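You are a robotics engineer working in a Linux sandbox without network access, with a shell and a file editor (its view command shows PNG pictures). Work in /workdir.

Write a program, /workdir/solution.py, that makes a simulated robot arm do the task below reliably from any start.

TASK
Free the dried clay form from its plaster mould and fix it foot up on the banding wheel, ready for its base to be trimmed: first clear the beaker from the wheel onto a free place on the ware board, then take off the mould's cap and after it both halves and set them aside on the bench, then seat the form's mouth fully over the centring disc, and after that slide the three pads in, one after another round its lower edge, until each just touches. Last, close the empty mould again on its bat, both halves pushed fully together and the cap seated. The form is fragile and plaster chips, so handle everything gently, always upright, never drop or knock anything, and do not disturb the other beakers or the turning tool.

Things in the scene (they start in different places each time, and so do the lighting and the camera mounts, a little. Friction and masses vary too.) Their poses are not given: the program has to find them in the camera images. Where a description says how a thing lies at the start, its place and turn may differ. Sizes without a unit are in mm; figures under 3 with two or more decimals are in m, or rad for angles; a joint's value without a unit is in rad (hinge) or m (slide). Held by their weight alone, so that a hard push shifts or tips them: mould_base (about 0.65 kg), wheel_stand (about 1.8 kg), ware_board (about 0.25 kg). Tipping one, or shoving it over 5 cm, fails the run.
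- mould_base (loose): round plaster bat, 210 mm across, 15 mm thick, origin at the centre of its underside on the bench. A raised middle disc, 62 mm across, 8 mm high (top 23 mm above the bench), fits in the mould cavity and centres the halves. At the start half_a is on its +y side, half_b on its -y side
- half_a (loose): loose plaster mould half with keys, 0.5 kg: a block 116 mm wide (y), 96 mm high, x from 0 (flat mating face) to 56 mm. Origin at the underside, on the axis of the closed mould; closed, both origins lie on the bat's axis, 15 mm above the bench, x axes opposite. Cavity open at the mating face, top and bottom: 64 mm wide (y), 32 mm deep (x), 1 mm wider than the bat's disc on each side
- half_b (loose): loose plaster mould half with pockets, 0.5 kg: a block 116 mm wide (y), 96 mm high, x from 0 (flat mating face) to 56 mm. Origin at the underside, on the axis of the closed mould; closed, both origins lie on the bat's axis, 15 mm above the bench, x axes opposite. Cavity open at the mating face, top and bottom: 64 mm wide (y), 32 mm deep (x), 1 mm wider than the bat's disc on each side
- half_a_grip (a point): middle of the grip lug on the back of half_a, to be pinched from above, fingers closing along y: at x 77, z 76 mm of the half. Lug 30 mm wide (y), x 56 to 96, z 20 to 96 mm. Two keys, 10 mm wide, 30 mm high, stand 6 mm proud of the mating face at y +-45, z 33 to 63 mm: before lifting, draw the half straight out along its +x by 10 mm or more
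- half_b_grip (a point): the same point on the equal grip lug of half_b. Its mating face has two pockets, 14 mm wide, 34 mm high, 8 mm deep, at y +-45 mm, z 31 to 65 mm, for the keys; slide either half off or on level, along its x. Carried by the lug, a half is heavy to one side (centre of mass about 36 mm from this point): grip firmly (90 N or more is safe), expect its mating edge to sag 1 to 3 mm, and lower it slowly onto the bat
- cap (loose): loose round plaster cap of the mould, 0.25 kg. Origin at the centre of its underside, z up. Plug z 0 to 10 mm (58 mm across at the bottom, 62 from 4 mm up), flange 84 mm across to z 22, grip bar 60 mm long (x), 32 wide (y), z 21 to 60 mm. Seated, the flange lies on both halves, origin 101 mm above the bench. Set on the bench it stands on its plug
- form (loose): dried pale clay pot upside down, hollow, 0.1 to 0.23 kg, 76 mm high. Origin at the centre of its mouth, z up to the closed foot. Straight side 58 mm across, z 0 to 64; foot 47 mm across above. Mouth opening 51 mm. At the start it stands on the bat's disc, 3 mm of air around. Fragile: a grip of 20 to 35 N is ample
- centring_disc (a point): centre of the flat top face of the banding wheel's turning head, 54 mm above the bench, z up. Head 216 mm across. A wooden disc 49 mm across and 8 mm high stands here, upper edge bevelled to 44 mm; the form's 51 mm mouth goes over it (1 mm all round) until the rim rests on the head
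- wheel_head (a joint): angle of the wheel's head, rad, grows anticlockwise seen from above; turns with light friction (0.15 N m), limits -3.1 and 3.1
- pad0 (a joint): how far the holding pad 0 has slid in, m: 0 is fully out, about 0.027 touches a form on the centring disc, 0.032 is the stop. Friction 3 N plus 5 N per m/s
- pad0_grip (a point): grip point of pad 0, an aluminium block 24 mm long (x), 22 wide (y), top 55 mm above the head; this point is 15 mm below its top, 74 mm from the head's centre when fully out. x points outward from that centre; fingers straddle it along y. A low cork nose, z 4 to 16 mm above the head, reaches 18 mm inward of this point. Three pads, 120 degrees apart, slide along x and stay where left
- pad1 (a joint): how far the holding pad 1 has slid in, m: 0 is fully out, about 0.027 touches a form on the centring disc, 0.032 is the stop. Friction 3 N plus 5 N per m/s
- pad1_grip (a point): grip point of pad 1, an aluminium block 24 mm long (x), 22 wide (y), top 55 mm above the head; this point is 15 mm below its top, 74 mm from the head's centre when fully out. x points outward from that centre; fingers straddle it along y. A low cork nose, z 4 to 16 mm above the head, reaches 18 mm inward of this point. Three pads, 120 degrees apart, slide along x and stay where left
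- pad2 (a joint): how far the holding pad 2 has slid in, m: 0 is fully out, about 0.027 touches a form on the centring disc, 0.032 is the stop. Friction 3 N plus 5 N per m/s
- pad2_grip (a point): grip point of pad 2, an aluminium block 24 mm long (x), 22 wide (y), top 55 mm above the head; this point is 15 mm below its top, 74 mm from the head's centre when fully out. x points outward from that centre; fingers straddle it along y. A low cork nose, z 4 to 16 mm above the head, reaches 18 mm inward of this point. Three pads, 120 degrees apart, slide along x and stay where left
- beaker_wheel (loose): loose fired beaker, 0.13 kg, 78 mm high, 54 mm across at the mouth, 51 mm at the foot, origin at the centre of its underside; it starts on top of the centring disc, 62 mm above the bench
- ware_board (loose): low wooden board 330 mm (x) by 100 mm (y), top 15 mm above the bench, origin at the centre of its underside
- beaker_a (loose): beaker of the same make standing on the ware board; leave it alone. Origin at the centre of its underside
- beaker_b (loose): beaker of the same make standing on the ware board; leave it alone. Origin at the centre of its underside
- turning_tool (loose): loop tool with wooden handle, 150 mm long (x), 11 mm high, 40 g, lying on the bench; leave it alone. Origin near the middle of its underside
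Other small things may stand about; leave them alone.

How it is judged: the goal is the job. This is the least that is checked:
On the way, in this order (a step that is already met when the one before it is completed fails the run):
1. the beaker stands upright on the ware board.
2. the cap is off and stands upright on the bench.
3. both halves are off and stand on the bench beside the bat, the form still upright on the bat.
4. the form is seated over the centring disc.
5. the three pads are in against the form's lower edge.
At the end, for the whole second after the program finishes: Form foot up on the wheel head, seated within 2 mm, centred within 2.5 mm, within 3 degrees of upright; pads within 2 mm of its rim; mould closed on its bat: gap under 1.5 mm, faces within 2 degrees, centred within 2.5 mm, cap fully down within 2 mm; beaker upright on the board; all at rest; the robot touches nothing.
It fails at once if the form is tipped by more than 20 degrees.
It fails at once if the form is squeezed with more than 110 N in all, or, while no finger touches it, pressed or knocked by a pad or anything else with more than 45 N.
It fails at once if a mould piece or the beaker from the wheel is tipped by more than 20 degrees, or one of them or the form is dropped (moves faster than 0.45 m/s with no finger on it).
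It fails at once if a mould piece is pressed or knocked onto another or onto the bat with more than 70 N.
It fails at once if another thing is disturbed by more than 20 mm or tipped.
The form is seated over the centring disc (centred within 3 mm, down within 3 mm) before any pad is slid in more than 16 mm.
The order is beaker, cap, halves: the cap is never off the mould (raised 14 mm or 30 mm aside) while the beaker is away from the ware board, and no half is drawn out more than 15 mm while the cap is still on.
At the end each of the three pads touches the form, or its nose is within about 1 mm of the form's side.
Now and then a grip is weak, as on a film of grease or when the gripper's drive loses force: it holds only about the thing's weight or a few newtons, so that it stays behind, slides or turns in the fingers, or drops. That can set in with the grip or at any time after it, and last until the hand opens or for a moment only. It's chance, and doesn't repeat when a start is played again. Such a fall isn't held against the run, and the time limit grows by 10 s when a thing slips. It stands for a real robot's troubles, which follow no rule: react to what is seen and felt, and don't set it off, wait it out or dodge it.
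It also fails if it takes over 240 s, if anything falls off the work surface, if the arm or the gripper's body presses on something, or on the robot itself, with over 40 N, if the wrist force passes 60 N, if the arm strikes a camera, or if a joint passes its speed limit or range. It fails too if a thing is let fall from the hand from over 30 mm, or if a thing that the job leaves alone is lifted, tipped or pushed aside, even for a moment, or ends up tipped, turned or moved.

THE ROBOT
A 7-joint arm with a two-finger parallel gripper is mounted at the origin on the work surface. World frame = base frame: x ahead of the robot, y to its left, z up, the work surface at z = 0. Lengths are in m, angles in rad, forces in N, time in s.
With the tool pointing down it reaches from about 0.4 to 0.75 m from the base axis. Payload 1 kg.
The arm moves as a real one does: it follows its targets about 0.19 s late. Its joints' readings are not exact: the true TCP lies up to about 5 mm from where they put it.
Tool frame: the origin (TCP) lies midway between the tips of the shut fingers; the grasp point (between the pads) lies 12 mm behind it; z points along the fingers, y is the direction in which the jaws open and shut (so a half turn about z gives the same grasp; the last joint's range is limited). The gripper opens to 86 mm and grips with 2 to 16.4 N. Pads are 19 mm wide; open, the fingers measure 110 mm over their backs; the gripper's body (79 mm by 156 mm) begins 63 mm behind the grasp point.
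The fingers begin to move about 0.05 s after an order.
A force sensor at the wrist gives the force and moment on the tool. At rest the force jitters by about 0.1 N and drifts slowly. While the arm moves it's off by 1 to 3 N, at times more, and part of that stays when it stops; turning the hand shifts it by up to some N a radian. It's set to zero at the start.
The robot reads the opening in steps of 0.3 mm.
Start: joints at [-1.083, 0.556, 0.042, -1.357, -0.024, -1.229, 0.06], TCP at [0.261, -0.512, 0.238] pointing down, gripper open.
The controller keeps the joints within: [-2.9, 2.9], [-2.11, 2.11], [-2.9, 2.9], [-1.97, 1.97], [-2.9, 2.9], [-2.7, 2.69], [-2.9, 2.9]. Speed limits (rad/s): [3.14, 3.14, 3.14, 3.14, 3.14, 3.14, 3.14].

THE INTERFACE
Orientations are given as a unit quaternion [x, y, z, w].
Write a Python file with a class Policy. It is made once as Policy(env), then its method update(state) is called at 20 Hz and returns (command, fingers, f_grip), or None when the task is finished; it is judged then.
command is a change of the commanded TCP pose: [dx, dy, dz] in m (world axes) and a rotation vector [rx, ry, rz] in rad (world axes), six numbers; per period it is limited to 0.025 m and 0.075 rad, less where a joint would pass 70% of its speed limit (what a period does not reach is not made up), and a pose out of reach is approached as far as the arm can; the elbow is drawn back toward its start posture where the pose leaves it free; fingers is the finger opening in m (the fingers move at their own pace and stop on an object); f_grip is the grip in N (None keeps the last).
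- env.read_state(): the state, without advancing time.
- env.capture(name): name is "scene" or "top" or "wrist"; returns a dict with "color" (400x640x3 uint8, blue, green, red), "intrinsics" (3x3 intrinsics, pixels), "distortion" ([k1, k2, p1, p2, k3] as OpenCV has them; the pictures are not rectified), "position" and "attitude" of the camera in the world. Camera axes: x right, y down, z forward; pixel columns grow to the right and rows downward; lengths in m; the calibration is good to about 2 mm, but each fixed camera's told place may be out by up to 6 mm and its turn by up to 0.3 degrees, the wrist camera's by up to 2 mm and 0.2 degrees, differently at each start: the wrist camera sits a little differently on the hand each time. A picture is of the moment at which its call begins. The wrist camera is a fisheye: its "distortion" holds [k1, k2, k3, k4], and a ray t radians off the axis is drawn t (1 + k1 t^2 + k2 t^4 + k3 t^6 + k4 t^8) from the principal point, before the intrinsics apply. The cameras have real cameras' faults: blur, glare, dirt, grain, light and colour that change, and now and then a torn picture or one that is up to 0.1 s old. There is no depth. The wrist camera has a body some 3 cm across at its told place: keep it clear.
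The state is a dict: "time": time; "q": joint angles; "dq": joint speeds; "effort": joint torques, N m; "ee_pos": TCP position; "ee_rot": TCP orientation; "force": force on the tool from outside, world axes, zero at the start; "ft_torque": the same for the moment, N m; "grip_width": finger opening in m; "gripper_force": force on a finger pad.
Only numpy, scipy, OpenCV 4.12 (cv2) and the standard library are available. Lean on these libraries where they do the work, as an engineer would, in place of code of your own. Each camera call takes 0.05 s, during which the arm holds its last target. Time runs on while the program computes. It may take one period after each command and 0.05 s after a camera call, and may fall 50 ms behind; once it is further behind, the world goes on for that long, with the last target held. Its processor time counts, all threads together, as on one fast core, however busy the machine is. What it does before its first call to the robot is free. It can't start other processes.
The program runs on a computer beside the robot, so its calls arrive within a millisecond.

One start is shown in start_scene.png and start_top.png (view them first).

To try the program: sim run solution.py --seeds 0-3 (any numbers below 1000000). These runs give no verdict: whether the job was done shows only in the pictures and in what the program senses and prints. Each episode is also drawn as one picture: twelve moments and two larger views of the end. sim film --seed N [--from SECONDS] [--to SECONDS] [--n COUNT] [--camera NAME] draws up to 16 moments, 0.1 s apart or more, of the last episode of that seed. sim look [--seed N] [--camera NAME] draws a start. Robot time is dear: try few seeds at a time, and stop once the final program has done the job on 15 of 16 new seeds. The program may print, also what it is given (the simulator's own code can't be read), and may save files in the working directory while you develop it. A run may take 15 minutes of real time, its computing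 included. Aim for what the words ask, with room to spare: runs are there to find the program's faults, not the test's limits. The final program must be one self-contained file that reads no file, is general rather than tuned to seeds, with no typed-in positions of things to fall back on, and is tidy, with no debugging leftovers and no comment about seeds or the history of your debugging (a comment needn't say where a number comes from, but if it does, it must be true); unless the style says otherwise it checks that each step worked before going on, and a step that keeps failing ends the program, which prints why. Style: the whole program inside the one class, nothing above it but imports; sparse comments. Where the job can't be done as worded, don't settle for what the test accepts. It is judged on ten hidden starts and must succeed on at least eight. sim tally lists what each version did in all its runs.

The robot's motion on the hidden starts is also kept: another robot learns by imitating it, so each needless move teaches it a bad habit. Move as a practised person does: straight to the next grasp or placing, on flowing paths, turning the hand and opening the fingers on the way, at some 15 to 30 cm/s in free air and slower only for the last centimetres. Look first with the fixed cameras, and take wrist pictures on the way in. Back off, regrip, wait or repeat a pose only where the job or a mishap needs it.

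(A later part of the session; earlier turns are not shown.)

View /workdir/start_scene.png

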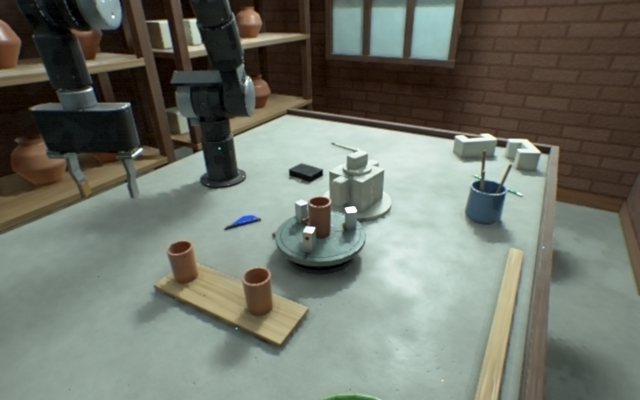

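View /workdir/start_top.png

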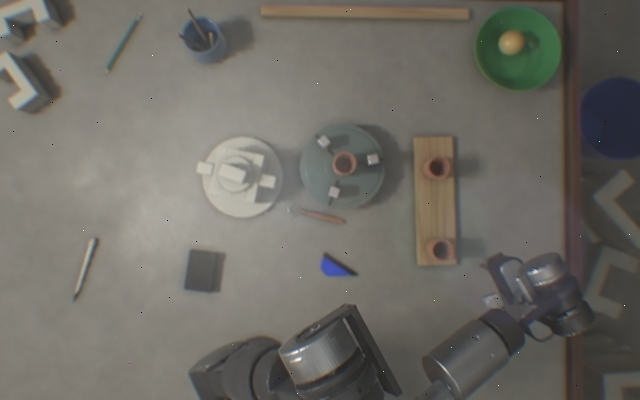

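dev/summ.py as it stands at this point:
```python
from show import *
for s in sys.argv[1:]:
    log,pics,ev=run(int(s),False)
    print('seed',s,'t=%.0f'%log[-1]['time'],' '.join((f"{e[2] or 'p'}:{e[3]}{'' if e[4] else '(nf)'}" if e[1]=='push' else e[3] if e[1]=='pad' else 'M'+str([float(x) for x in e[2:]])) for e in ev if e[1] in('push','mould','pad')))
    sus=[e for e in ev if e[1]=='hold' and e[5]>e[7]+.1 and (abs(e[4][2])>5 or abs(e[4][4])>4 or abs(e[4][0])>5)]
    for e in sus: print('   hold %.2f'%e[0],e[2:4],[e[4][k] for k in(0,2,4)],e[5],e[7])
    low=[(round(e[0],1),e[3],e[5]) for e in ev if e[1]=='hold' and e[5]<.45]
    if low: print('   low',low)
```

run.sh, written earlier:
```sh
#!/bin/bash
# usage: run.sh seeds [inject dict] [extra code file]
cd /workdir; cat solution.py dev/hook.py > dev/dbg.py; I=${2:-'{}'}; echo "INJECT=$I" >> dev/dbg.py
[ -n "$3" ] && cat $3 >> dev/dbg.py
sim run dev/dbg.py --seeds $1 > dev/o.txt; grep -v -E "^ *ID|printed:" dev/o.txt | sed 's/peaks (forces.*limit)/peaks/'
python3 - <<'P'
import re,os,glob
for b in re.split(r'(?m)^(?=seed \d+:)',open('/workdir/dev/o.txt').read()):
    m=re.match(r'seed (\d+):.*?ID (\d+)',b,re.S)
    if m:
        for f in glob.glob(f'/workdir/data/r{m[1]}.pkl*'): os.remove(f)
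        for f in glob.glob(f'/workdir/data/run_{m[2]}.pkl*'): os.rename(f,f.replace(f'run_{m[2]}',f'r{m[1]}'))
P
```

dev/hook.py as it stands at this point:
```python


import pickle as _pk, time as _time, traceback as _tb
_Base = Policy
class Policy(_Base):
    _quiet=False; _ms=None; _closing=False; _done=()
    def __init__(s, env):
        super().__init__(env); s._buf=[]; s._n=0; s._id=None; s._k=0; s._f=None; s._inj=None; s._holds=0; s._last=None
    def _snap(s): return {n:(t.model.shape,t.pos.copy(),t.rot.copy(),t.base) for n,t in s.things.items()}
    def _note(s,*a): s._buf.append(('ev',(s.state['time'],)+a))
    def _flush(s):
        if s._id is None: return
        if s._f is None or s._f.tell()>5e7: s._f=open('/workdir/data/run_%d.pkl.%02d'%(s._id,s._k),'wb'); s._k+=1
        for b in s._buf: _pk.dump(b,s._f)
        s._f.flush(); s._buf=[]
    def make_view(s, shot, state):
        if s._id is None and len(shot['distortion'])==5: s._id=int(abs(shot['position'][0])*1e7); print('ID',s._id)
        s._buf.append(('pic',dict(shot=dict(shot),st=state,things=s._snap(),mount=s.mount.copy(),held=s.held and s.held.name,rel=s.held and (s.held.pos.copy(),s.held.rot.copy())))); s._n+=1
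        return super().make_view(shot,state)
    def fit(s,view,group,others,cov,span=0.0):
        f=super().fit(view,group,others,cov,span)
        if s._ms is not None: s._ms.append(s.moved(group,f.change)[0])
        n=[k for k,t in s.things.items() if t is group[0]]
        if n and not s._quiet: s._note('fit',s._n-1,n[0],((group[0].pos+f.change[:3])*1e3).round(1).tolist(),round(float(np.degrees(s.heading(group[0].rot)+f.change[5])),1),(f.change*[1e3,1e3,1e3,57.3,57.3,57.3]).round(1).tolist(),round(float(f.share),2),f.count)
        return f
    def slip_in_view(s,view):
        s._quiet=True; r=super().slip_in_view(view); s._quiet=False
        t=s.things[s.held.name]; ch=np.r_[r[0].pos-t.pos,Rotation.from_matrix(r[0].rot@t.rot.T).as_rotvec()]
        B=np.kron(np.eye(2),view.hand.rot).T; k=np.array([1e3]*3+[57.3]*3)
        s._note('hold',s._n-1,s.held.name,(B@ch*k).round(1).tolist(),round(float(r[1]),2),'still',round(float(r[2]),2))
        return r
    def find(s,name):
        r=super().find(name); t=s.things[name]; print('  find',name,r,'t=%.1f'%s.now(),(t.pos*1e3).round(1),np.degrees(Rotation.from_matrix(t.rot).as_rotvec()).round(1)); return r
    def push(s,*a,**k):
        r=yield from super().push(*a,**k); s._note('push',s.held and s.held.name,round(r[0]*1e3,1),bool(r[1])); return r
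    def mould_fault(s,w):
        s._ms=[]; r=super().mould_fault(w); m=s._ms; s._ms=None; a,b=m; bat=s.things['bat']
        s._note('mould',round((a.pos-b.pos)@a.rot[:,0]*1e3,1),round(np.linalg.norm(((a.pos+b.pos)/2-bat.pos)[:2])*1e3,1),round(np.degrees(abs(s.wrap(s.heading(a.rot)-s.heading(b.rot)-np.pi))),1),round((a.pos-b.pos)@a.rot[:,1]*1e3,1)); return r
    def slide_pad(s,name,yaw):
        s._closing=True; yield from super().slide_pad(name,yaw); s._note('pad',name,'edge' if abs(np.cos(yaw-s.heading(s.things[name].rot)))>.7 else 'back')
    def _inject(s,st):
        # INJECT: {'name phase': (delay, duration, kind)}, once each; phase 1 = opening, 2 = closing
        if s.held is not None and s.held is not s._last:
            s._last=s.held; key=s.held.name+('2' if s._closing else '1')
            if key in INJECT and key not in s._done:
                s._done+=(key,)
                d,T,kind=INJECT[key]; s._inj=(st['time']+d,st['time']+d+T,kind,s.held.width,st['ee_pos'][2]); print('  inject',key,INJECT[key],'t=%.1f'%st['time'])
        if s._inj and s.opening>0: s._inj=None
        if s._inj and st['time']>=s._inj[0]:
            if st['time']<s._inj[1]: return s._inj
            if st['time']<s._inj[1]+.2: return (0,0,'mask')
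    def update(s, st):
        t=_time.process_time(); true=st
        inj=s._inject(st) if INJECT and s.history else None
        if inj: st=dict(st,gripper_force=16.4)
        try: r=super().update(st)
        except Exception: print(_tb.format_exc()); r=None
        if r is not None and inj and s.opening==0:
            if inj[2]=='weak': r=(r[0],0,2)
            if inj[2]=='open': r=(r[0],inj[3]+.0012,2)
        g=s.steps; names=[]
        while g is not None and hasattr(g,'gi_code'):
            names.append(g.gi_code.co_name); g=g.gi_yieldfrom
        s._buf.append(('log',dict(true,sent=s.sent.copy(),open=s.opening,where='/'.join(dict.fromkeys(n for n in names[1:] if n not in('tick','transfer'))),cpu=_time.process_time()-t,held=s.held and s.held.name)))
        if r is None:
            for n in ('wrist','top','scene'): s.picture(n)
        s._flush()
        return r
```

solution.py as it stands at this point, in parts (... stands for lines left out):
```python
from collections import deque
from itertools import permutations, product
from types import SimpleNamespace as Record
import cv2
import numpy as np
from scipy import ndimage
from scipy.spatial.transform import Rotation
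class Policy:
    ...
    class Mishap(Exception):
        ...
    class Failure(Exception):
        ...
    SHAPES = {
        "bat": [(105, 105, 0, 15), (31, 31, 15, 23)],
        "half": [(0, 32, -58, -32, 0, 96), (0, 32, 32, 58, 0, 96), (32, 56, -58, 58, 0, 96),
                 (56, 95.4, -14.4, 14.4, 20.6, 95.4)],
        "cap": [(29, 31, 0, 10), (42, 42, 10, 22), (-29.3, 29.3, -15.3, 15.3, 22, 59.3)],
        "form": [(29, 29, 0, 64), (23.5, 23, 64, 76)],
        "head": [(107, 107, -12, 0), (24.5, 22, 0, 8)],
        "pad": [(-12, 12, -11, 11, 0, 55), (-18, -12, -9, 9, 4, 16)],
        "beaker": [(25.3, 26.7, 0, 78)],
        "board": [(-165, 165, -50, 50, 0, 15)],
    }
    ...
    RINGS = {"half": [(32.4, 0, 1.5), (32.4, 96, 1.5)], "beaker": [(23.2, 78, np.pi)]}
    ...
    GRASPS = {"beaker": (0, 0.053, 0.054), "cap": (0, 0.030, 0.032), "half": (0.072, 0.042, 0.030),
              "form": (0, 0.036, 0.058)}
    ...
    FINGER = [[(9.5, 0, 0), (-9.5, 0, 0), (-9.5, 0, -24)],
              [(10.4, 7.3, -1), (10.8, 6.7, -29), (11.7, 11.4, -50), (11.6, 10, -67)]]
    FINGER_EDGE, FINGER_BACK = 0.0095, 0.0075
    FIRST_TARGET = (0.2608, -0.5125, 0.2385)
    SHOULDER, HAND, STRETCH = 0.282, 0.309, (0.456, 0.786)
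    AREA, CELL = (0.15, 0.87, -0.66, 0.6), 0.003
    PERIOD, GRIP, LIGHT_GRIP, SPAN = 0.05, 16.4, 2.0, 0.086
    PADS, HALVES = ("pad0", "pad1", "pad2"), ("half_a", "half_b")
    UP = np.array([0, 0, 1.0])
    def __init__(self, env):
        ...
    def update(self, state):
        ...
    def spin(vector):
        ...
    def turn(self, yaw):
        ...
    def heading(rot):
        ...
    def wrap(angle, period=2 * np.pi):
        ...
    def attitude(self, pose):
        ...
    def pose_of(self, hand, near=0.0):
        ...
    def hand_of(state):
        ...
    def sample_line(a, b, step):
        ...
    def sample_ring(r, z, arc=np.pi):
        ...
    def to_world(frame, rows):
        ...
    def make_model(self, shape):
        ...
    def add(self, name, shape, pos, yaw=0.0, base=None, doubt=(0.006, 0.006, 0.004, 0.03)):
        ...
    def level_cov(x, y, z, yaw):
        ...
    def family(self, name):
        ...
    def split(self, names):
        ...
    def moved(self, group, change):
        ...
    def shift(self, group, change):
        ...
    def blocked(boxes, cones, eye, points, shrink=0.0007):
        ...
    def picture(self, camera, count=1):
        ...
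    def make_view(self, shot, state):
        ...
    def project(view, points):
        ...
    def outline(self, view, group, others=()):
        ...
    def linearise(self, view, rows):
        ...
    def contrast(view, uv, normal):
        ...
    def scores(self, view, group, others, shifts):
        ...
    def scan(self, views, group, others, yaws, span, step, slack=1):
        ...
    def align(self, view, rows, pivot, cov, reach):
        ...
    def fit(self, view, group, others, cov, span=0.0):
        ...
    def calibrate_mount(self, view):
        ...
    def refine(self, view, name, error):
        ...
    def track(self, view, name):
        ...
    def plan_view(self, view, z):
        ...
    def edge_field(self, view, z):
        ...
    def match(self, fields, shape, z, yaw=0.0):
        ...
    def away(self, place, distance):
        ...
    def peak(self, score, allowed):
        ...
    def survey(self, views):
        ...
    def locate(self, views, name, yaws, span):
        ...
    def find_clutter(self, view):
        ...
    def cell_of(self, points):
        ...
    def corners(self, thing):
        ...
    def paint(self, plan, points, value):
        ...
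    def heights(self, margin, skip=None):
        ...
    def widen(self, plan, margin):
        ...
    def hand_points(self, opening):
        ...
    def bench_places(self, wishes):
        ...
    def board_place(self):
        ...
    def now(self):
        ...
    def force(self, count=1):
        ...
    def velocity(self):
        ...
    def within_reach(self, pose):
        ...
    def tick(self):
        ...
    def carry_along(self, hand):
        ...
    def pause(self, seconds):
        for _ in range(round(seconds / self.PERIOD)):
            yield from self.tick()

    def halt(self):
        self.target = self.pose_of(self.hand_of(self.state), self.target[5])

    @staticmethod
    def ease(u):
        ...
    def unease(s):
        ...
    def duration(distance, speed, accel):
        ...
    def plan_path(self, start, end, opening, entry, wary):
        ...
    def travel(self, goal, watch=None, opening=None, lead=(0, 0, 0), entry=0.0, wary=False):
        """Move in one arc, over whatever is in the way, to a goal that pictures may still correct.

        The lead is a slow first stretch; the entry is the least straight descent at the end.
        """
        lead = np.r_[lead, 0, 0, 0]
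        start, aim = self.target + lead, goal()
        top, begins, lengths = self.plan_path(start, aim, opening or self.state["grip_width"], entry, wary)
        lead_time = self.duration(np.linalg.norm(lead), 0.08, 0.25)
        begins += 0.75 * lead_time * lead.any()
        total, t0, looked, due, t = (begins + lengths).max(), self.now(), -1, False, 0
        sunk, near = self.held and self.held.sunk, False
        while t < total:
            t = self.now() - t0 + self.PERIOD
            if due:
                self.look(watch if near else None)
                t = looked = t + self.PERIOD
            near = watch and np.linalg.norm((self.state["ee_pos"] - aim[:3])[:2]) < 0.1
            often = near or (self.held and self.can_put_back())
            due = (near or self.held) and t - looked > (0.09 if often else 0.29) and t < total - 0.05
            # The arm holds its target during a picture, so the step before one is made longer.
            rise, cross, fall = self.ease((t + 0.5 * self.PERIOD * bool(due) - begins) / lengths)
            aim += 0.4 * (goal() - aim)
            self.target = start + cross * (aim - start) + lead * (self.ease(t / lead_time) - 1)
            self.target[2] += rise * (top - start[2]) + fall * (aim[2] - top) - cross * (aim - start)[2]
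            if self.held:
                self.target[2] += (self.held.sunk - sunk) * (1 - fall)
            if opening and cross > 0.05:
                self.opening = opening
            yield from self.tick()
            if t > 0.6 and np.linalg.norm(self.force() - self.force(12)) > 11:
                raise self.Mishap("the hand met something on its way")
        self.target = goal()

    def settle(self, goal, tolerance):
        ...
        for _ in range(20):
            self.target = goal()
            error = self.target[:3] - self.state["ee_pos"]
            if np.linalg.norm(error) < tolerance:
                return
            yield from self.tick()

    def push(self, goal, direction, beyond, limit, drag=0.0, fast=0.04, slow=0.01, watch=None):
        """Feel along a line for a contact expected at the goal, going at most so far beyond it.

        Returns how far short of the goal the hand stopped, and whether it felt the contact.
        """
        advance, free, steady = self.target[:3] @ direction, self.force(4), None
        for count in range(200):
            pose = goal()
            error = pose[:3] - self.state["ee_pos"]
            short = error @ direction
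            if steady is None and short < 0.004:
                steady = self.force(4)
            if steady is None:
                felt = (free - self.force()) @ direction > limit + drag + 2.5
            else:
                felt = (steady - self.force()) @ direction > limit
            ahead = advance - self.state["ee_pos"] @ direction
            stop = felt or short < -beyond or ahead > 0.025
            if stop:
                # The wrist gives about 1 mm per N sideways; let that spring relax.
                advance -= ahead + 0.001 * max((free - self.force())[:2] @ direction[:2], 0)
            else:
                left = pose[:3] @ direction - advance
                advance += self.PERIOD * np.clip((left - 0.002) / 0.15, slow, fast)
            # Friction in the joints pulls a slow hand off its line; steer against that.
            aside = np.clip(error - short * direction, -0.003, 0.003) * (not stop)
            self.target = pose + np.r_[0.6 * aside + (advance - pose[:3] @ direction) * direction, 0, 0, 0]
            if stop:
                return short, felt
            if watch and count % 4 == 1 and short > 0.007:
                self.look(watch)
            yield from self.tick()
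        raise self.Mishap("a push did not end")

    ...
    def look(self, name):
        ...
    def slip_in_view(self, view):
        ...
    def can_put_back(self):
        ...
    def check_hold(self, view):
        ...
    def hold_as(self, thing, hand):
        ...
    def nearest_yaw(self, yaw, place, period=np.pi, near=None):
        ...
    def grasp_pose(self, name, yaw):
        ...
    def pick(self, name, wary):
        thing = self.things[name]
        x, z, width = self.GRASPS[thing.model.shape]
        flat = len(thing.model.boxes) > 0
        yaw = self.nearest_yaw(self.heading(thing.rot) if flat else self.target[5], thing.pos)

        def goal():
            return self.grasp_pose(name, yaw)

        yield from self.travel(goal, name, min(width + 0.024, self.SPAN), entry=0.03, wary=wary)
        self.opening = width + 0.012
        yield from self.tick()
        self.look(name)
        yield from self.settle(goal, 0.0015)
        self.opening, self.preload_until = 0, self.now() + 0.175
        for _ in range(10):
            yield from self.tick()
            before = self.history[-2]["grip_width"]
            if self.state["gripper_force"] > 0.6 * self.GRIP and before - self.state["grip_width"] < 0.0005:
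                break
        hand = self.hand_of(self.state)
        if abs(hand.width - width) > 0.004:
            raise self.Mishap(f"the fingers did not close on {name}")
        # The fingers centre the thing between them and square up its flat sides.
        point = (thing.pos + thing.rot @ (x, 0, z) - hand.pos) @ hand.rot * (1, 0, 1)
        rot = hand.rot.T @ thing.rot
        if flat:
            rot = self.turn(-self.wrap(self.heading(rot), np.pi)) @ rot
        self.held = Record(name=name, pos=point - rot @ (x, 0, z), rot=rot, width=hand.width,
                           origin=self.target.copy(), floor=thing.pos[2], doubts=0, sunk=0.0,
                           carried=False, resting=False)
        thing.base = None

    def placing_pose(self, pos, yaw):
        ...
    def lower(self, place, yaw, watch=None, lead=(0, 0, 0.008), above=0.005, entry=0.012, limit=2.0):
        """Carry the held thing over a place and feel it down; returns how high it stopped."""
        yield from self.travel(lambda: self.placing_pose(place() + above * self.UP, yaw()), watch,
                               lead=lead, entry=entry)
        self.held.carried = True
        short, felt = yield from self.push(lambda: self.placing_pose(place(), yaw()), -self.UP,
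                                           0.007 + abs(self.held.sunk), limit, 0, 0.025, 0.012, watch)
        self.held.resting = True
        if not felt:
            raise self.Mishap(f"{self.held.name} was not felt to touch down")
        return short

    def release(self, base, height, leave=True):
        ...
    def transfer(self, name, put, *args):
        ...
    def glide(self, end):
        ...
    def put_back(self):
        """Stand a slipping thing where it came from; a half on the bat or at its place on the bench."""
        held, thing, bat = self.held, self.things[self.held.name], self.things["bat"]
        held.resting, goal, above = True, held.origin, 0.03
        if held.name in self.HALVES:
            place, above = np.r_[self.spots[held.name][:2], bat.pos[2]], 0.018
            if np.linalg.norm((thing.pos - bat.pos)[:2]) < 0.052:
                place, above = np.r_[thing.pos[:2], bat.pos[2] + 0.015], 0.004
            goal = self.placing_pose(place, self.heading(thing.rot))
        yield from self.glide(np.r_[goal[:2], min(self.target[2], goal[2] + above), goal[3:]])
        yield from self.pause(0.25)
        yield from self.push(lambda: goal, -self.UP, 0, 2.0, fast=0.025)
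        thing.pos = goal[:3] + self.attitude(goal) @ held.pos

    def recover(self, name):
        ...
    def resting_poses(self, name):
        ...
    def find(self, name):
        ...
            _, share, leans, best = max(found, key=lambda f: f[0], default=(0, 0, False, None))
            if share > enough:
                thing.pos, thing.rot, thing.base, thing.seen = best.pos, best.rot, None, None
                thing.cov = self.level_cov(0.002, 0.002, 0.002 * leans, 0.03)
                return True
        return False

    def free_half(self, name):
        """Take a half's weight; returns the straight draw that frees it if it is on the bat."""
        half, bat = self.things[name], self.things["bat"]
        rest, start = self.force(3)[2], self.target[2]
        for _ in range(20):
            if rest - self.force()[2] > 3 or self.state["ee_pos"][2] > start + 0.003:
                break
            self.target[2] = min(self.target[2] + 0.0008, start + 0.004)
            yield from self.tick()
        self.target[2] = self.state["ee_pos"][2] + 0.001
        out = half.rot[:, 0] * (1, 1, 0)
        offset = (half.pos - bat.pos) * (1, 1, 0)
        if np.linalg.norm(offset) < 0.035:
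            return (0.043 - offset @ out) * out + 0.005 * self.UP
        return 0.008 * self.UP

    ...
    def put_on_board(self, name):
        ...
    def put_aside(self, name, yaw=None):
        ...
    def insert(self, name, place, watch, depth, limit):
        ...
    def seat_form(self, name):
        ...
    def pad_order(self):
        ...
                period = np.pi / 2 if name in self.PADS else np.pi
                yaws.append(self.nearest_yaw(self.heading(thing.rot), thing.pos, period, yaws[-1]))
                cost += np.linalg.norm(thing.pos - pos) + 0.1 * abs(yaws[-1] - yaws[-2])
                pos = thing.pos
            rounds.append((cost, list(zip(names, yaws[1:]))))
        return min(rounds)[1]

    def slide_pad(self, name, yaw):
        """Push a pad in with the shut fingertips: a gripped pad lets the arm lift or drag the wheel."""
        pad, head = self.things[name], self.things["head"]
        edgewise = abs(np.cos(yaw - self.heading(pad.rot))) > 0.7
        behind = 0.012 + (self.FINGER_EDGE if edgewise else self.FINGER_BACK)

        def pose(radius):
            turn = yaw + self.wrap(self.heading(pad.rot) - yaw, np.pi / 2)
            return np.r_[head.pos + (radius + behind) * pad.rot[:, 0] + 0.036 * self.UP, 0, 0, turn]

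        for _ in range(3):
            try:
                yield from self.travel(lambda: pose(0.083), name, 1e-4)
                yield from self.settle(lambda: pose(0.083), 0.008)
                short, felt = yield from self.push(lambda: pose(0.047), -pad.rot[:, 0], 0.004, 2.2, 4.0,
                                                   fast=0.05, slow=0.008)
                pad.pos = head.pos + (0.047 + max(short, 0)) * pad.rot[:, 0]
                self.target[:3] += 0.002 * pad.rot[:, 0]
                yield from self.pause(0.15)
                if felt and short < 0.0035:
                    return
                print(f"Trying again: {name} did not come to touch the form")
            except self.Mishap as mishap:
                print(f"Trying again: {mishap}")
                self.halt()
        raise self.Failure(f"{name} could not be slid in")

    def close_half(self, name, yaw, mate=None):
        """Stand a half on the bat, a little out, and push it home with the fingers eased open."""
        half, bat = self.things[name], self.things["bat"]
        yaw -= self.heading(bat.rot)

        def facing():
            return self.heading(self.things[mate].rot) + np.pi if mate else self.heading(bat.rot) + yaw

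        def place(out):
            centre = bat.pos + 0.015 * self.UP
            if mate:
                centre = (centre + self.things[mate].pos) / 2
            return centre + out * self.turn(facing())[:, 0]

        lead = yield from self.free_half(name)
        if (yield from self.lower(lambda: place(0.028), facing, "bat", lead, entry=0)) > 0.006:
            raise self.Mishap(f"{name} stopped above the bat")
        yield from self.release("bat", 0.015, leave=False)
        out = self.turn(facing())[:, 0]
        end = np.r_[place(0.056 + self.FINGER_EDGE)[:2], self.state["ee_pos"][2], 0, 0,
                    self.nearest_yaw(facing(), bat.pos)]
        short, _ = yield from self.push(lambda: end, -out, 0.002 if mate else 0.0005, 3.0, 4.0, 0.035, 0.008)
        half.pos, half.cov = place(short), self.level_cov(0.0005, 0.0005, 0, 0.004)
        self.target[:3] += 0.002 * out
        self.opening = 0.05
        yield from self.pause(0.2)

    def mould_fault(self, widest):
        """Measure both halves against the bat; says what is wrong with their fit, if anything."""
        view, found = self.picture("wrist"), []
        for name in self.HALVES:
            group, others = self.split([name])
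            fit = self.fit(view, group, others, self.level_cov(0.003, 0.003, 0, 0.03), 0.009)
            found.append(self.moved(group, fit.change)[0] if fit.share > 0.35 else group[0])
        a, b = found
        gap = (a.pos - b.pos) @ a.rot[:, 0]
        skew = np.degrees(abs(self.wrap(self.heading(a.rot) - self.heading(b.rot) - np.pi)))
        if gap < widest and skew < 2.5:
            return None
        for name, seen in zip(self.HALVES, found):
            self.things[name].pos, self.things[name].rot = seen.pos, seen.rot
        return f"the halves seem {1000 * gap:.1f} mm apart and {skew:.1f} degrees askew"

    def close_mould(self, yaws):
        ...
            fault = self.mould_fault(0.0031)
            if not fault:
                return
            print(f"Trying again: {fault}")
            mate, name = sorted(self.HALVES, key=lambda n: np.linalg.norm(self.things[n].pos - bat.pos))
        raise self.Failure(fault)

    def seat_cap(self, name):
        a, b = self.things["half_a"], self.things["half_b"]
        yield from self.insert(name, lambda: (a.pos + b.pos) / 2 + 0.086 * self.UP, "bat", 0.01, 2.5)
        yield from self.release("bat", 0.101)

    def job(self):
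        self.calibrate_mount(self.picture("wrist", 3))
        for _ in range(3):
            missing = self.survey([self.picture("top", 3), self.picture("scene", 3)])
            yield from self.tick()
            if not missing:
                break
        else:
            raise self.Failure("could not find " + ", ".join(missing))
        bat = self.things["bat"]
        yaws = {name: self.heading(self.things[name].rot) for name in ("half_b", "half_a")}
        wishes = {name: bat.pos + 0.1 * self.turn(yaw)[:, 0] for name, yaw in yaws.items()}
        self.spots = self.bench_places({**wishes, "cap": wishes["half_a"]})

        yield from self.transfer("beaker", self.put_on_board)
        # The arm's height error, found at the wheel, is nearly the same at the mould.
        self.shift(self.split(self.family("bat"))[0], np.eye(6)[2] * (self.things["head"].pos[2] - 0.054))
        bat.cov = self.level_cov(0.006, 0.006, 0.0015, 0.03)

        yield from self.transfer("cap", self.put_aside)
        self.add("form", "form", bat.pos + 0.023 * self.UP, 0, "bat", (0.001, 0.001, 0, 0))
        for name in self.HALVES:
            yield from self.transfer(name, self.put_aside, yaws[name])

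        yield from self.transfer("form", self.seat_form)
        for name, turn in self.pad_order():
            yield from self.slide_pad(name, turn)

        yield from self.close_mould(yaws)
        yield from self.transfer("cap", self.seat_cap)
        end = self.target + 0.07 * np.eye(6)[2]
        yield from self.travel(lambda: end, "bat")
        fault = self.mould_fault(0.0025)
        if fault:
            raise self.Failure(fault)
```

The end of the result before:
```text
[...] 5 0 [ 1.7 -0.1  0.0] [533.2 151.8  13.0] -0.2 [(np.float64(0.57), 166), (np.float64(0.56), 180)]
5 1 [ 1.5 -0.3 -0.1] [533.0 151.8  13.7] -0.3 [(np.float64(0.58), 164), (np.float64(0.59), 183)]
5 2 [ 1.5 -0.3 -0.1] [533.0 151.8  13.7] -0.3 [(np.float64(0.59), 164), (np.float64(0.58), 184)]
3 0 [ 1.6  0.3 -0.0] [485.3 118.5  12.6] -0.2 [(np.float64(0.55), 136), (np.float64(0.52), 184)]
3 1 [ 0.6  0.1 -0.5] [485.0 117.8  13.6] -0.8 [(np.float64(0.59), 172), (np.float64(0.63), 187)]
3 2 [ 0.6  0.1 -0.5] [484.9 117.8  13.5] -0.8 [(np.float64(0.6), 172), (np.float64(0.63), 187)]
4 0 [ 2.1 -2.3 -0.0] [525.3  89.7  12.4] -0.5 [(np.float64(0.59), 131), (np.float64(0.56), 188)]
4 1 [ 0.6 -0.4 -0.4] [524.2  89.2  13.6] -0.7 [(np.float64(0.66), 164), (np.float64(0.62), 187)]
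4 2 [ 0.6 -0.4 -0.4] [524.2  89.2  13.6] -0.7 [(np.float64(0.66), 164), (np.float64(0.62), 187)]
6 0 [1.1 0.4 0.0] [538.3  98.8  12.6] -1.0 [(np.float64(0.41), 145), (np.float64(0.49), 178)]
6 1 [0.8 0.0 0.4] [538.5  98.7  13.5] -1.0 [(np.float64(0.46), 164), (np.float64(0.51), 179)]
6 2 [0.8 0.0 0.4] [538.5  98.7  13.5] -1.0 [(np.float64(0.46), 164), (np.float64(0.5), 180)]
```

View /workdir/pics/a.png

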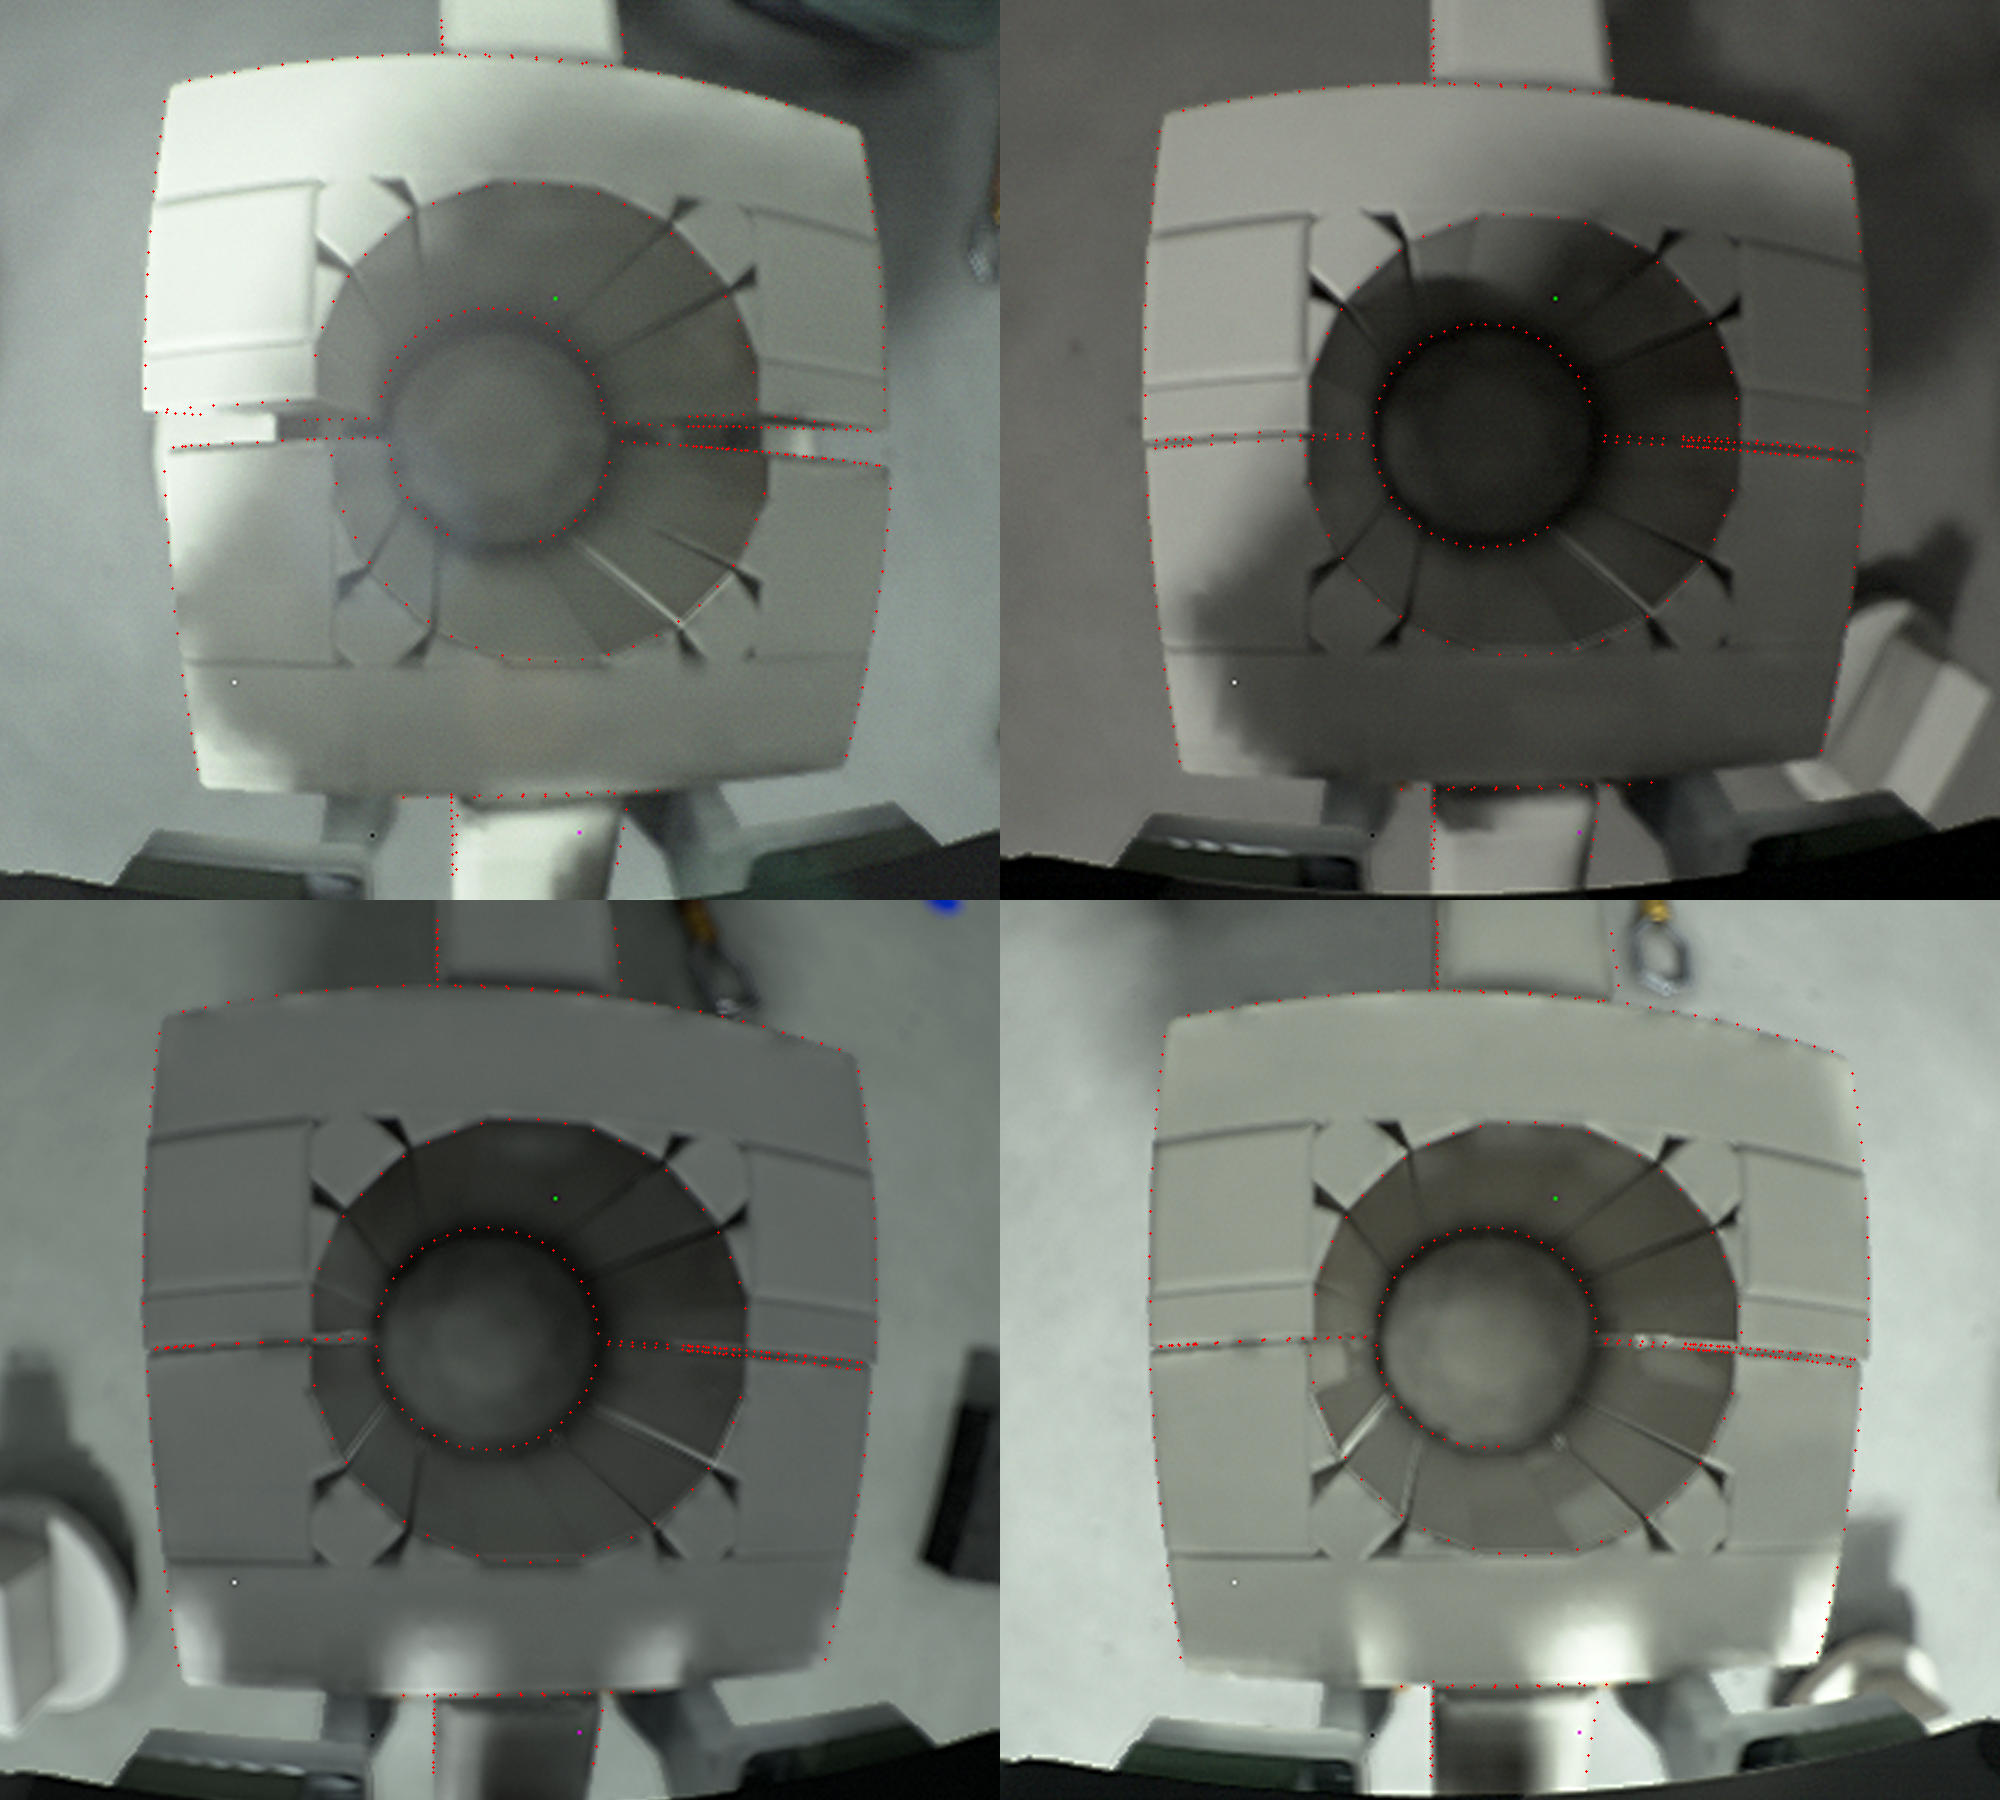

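```bash
cd /workdir && python3 - <<'E'
s=open('solution.py').read()
def rep(a,b,n=1):
    global s
    assert s.count(a)==n,(a,s.count(a)); s=s.replace(a,b)
def between(a,b,new):
    global s
    i=s.index(a); j=s.index(b,i); s=s[:i]+new+s[j:]
rep('''        self.target = self.pose_of(self.hand_of(self.state), self.target[5])
''','''        self.target = self.pose_of(self.hand_of(self.state), self.target[5])
        self.target[2] += 0.15 * max(self.velocity()[2], 0)
''')
rep('''                self.look(watch)
            yield from self.tick()
        raise''','''                watch()
            yield from self.tick()
        raise''')
rep('''0.007 + abs(self.held.sunk), limit, 0, 0.025, 0.012, watch)''','''0.007 + abs(self.held.sunk), limit, slow=0.012,
                                           watch=lambda: self.look(watch))''')
rep("drag=0.0, fast=0.04, slow=0.01, watch=None","drag=0.0, fast=0.025, slow=0.008, watch=None")
rep("-self.UP, 0, 2.0, fast=0.025)","-self.UP, 0, 2.0)")
rep('''0.004, 2.2, 4.0,
                                                   fast=0.05, slow=0.008)''','''0.004, 2.2, 4.0, 0.05)''')
rep("held.resting, goal, above = True, held.origin, 0.03","held.resting, goal, above = True, held.origin, np.inf")
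rep('''        yaw = self.nearest_yaw(self.heading(thing.rot) if flat else self.target[5], thing.pos)
''','''        yaw = self.nearest_yaw(self.heading(thing.rot) if flat else self.target[5], thing.pos)
        if name in self.HALVES and self.on_bat(self.mate_of(name)):
            # This way round the camera sees the seam.
            yaw = self.nearest_yaw(self.heading(thing.rot) + np.pi, thing.pos, 2 * np.pi)
''')
rep('''    def free_half(self''','''    def mate_of(self, name):
        return self.HALVES[1 - self.HALVES.index(name)]

    def on_bat(self, name):
        return np.linalg.norm((self.things[name].pos - self.things["bat"].pos)[:2]) < 0.052

    def free_half(self''')
rep('''            if np.linalg.norm((thing.pos - bat.pos)[:2]) < 0.052:
''','''            if self.on_bat(held.name):
''')
between('''    def close_half(''','''    def seat_cap(''','''    def fit_halves(self, view):
        """Fit both halves in one view; returns whether both were seen well."""
        fitted = {}
        for name in self.HALVES:
            group, others = self.split([name])
            for span in (0.009, 0):
                fit = self.fit(view, group, others, self.level_cov(0.003, 0.003, 0.002, 0.03), span)
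                group = self.moved(group, fit.change)
            if fit.share < 0.35 or fit.count < 30:
                return False
            fitted[name] = group[0]
        for name, seen in fitted.items():
            self.things[name].pos, self.things[name].rot = seen.pos, seen.rot
        return True

    def close_half(self, name, yaw):
        """Stand a half on the bat, a little out, and push it home with the fingers eased open."""
        half, mate, bat = self.things[name], self.things[self.mate_of(name)], self.things["bat"]
        second, behind = self.on_bat(self.mate_of(name)), 0.056 + self.FINGER_EDGE

        def facing():
            return self.heading(mate.rot) + np.pi if second else self.heading(bat.rot) + yaw

        def place(distance):
            return bat.pos + 0.015 * self.UP + distance * self.turn(facing())[:, 0]

        def line_up_keys():
            view = self.picture("wrist")
            half.pos = half.pos - out * max(behind - (view.hand.pos - half.pos) @ out, 0)
            if self.fit_halves(view):
                end[:3] += side * np.clip((view.hand.pos - end[:3] + mate.pos - half.pos) @ side, -0.002, 0.002)

        lead = yield from self.free_half(name)
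        if (yield from self.lower(lambda: place(0.028), facing, "bat", lead, entry=0)) > 0.006:
            raise self.Mishap(f"{name} stopped above the bat")
        yield from self.release("bat", 0.015, leave=False)
        out, side, _ = self.turn(facing()).T
        end = np.r_[place(behind)[:2], self.state["ee_pos"][2], 0, 0, self.nearest_yaw(facing(), bat.pos)]
        short, _ = yield from self.push(lambda: end, -out, 0.003 if second else 0.0005, 3.0, 4.0,
                                        watch=line_up_keys if second else None)
        half.pos, half.cov = place(short), self.level_cov(0.001, 0.001, 0, 0.006)
        self.target[:3] += 0.002 * out
        self.opening = 0.05
        yield from self.pause(0.2)

    def mould_fault(self):
        """Says what is wrong with the fit of the two halves, if anything."""
        if not any(self.fit_halves(self.picture("wrist")) for _ in range(3)):
            return "the seam of the mould cannot be made out"
        a, b = (self.things[name] for name in self.HALVES)
        # The bevels make even a tight seam look about 1 mm wide.
        gap = (a.pos - b.pos) @ a.rot[:, 0] - 0.001
        skew = np.degrees(abs(self.wrap(self.heading(a.rot) - self.heading(b.rot) - np.pi)))
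        if gap > 0.0013 or skew > 2:
            return f"the halves seem {1000 * gap:.1f} mm apart and {skew:.1f} degrees askew"
        return None

    def close_mould(self, yaws):
        bat, name = self.things["bat"], "half_a"
        yield from self.transfer("half_b", self.close_half, yaws["half_b"])
        for _ in range(4):
            yield from self.transfer(name, self.close_half, yaws[name])
            fault = self.mould_fault()
            if not fault:
                return
            print(f"Trying again: {fault}")
            name = max(self.HALVES, key=lambda n: (self.things[n].pos - bat.pos) @ self.things[n].rot[:, 0])
        raise self.Failure(fault)

''')
rep('''        yield from self.close_mould(yaws)
''','''        yield from self.close_mould({name: yaw - self.heading(bat.rot) for name, yaw in yaws.items()})
''')
rep("fault = self.mould_fault(0.0025)","fault = self.mould_fault()")
open('solution.py','w').write(s)
h=open('dev/hook.py').read()
i=h.index("    def mould_fault("); j=h.index("    def slide_pad(")
h=h[:i]+'''    def _m(s,tag):
        a,b,bat=s.things['half_a'],s.things['half_b'],s.things['bat']
        s._note(tag,round((a.pos-b.pos)@a.rot[:,0]*1e3,1),round(np.linalg.norm(((a.pos+b.pos)/2-bat.pos)[:2])*1e3,1),round(np.degrees(abs(s.wrap(s.heading(a.rot)-s.heading(b.rot)-np.pi))),1),round((a.pos-b.pos)@a.rot[:,1]*1e3,1))
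    def mould_fault(s):
        r=super().mould_fault(); s._m('mould'); return r
    def fit_halves(s,v):
        r=super().fit_halves(v); s._m('seam' if r else 'noseam'); return r
'''+h[j:]
h=h.replace("        if s._ms is not None: s._ms.append(s.moved(group,f.change)[0])\n","")
open('dev/hook.py','w').write(h)
m=open('dev/summ.py').read()
m+='''    print('   seam',[(e[1][0],float(e[2]),float(e[5])) for e in ev if e[1] in('seam','noseam')])
'''
open('dev/summ.py','w').write(m)
E
grep -n "def seat_cap" -A6 solution.py
dev/run.sh 14 '{"beaker1":(1.3,1,"open"),"half_a1":(1.4,9,"weak"),"form1":(0.5,0.35,"open"),"half_a2":(1.1,9,"weak"),"cap2":(1.4,1,"open")}'; cd dev; OPENBLAS_NUM_THREADS=1 python3 summ.py 14
```

```text
1172:    def seat_cap(self, name):
1173-        a, b = self.things["half_a"], self.things["half_b"]
1174-        yield from self.insert(name, lambda: (a.pos + b.pos) / 2 + 0.086 * self.UP, "bat", 0.01, 2.5)
1175-        yield from self.release("bat", 0.101)
1176-
1177-    def job(self):
1178-        self.calibrate_mount(self.picture("wrist", 3))
seed 14: ran (11.64 s, 1.34 s of it while the program computed)
  peaks: {'wrist_N': 1.91, 'joint_speed': 0.29}
      inject beaker1 (1.3, 1, 'open') t=4.4
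    Trying again: beaker slipped out of the fingers
      find beaker False t=7.9 [ 646.1 -433.9   24.3] [-0.   0.  16.9]
      find beaker False t=8.8 [ 646.1 -433.9   24.3] [-0.   0.  16.9]
      find beaker False t=9.7 [ 646.1 -433.9   24.3] [-0.   0.  16.9]
    Stopped: beaker is not to be found standing near where it was lost
seed 14 drawn, picture: /workdir/pics/film_33_14.png
1 run
seed 14 t=10 
   low [(6.0, 'beaker', 0.22), (6.2, 'beaker', 0.21), (6.4, 'beaker', 0.18), (6.6, 'beaker', 0.22)]
   seam []
```

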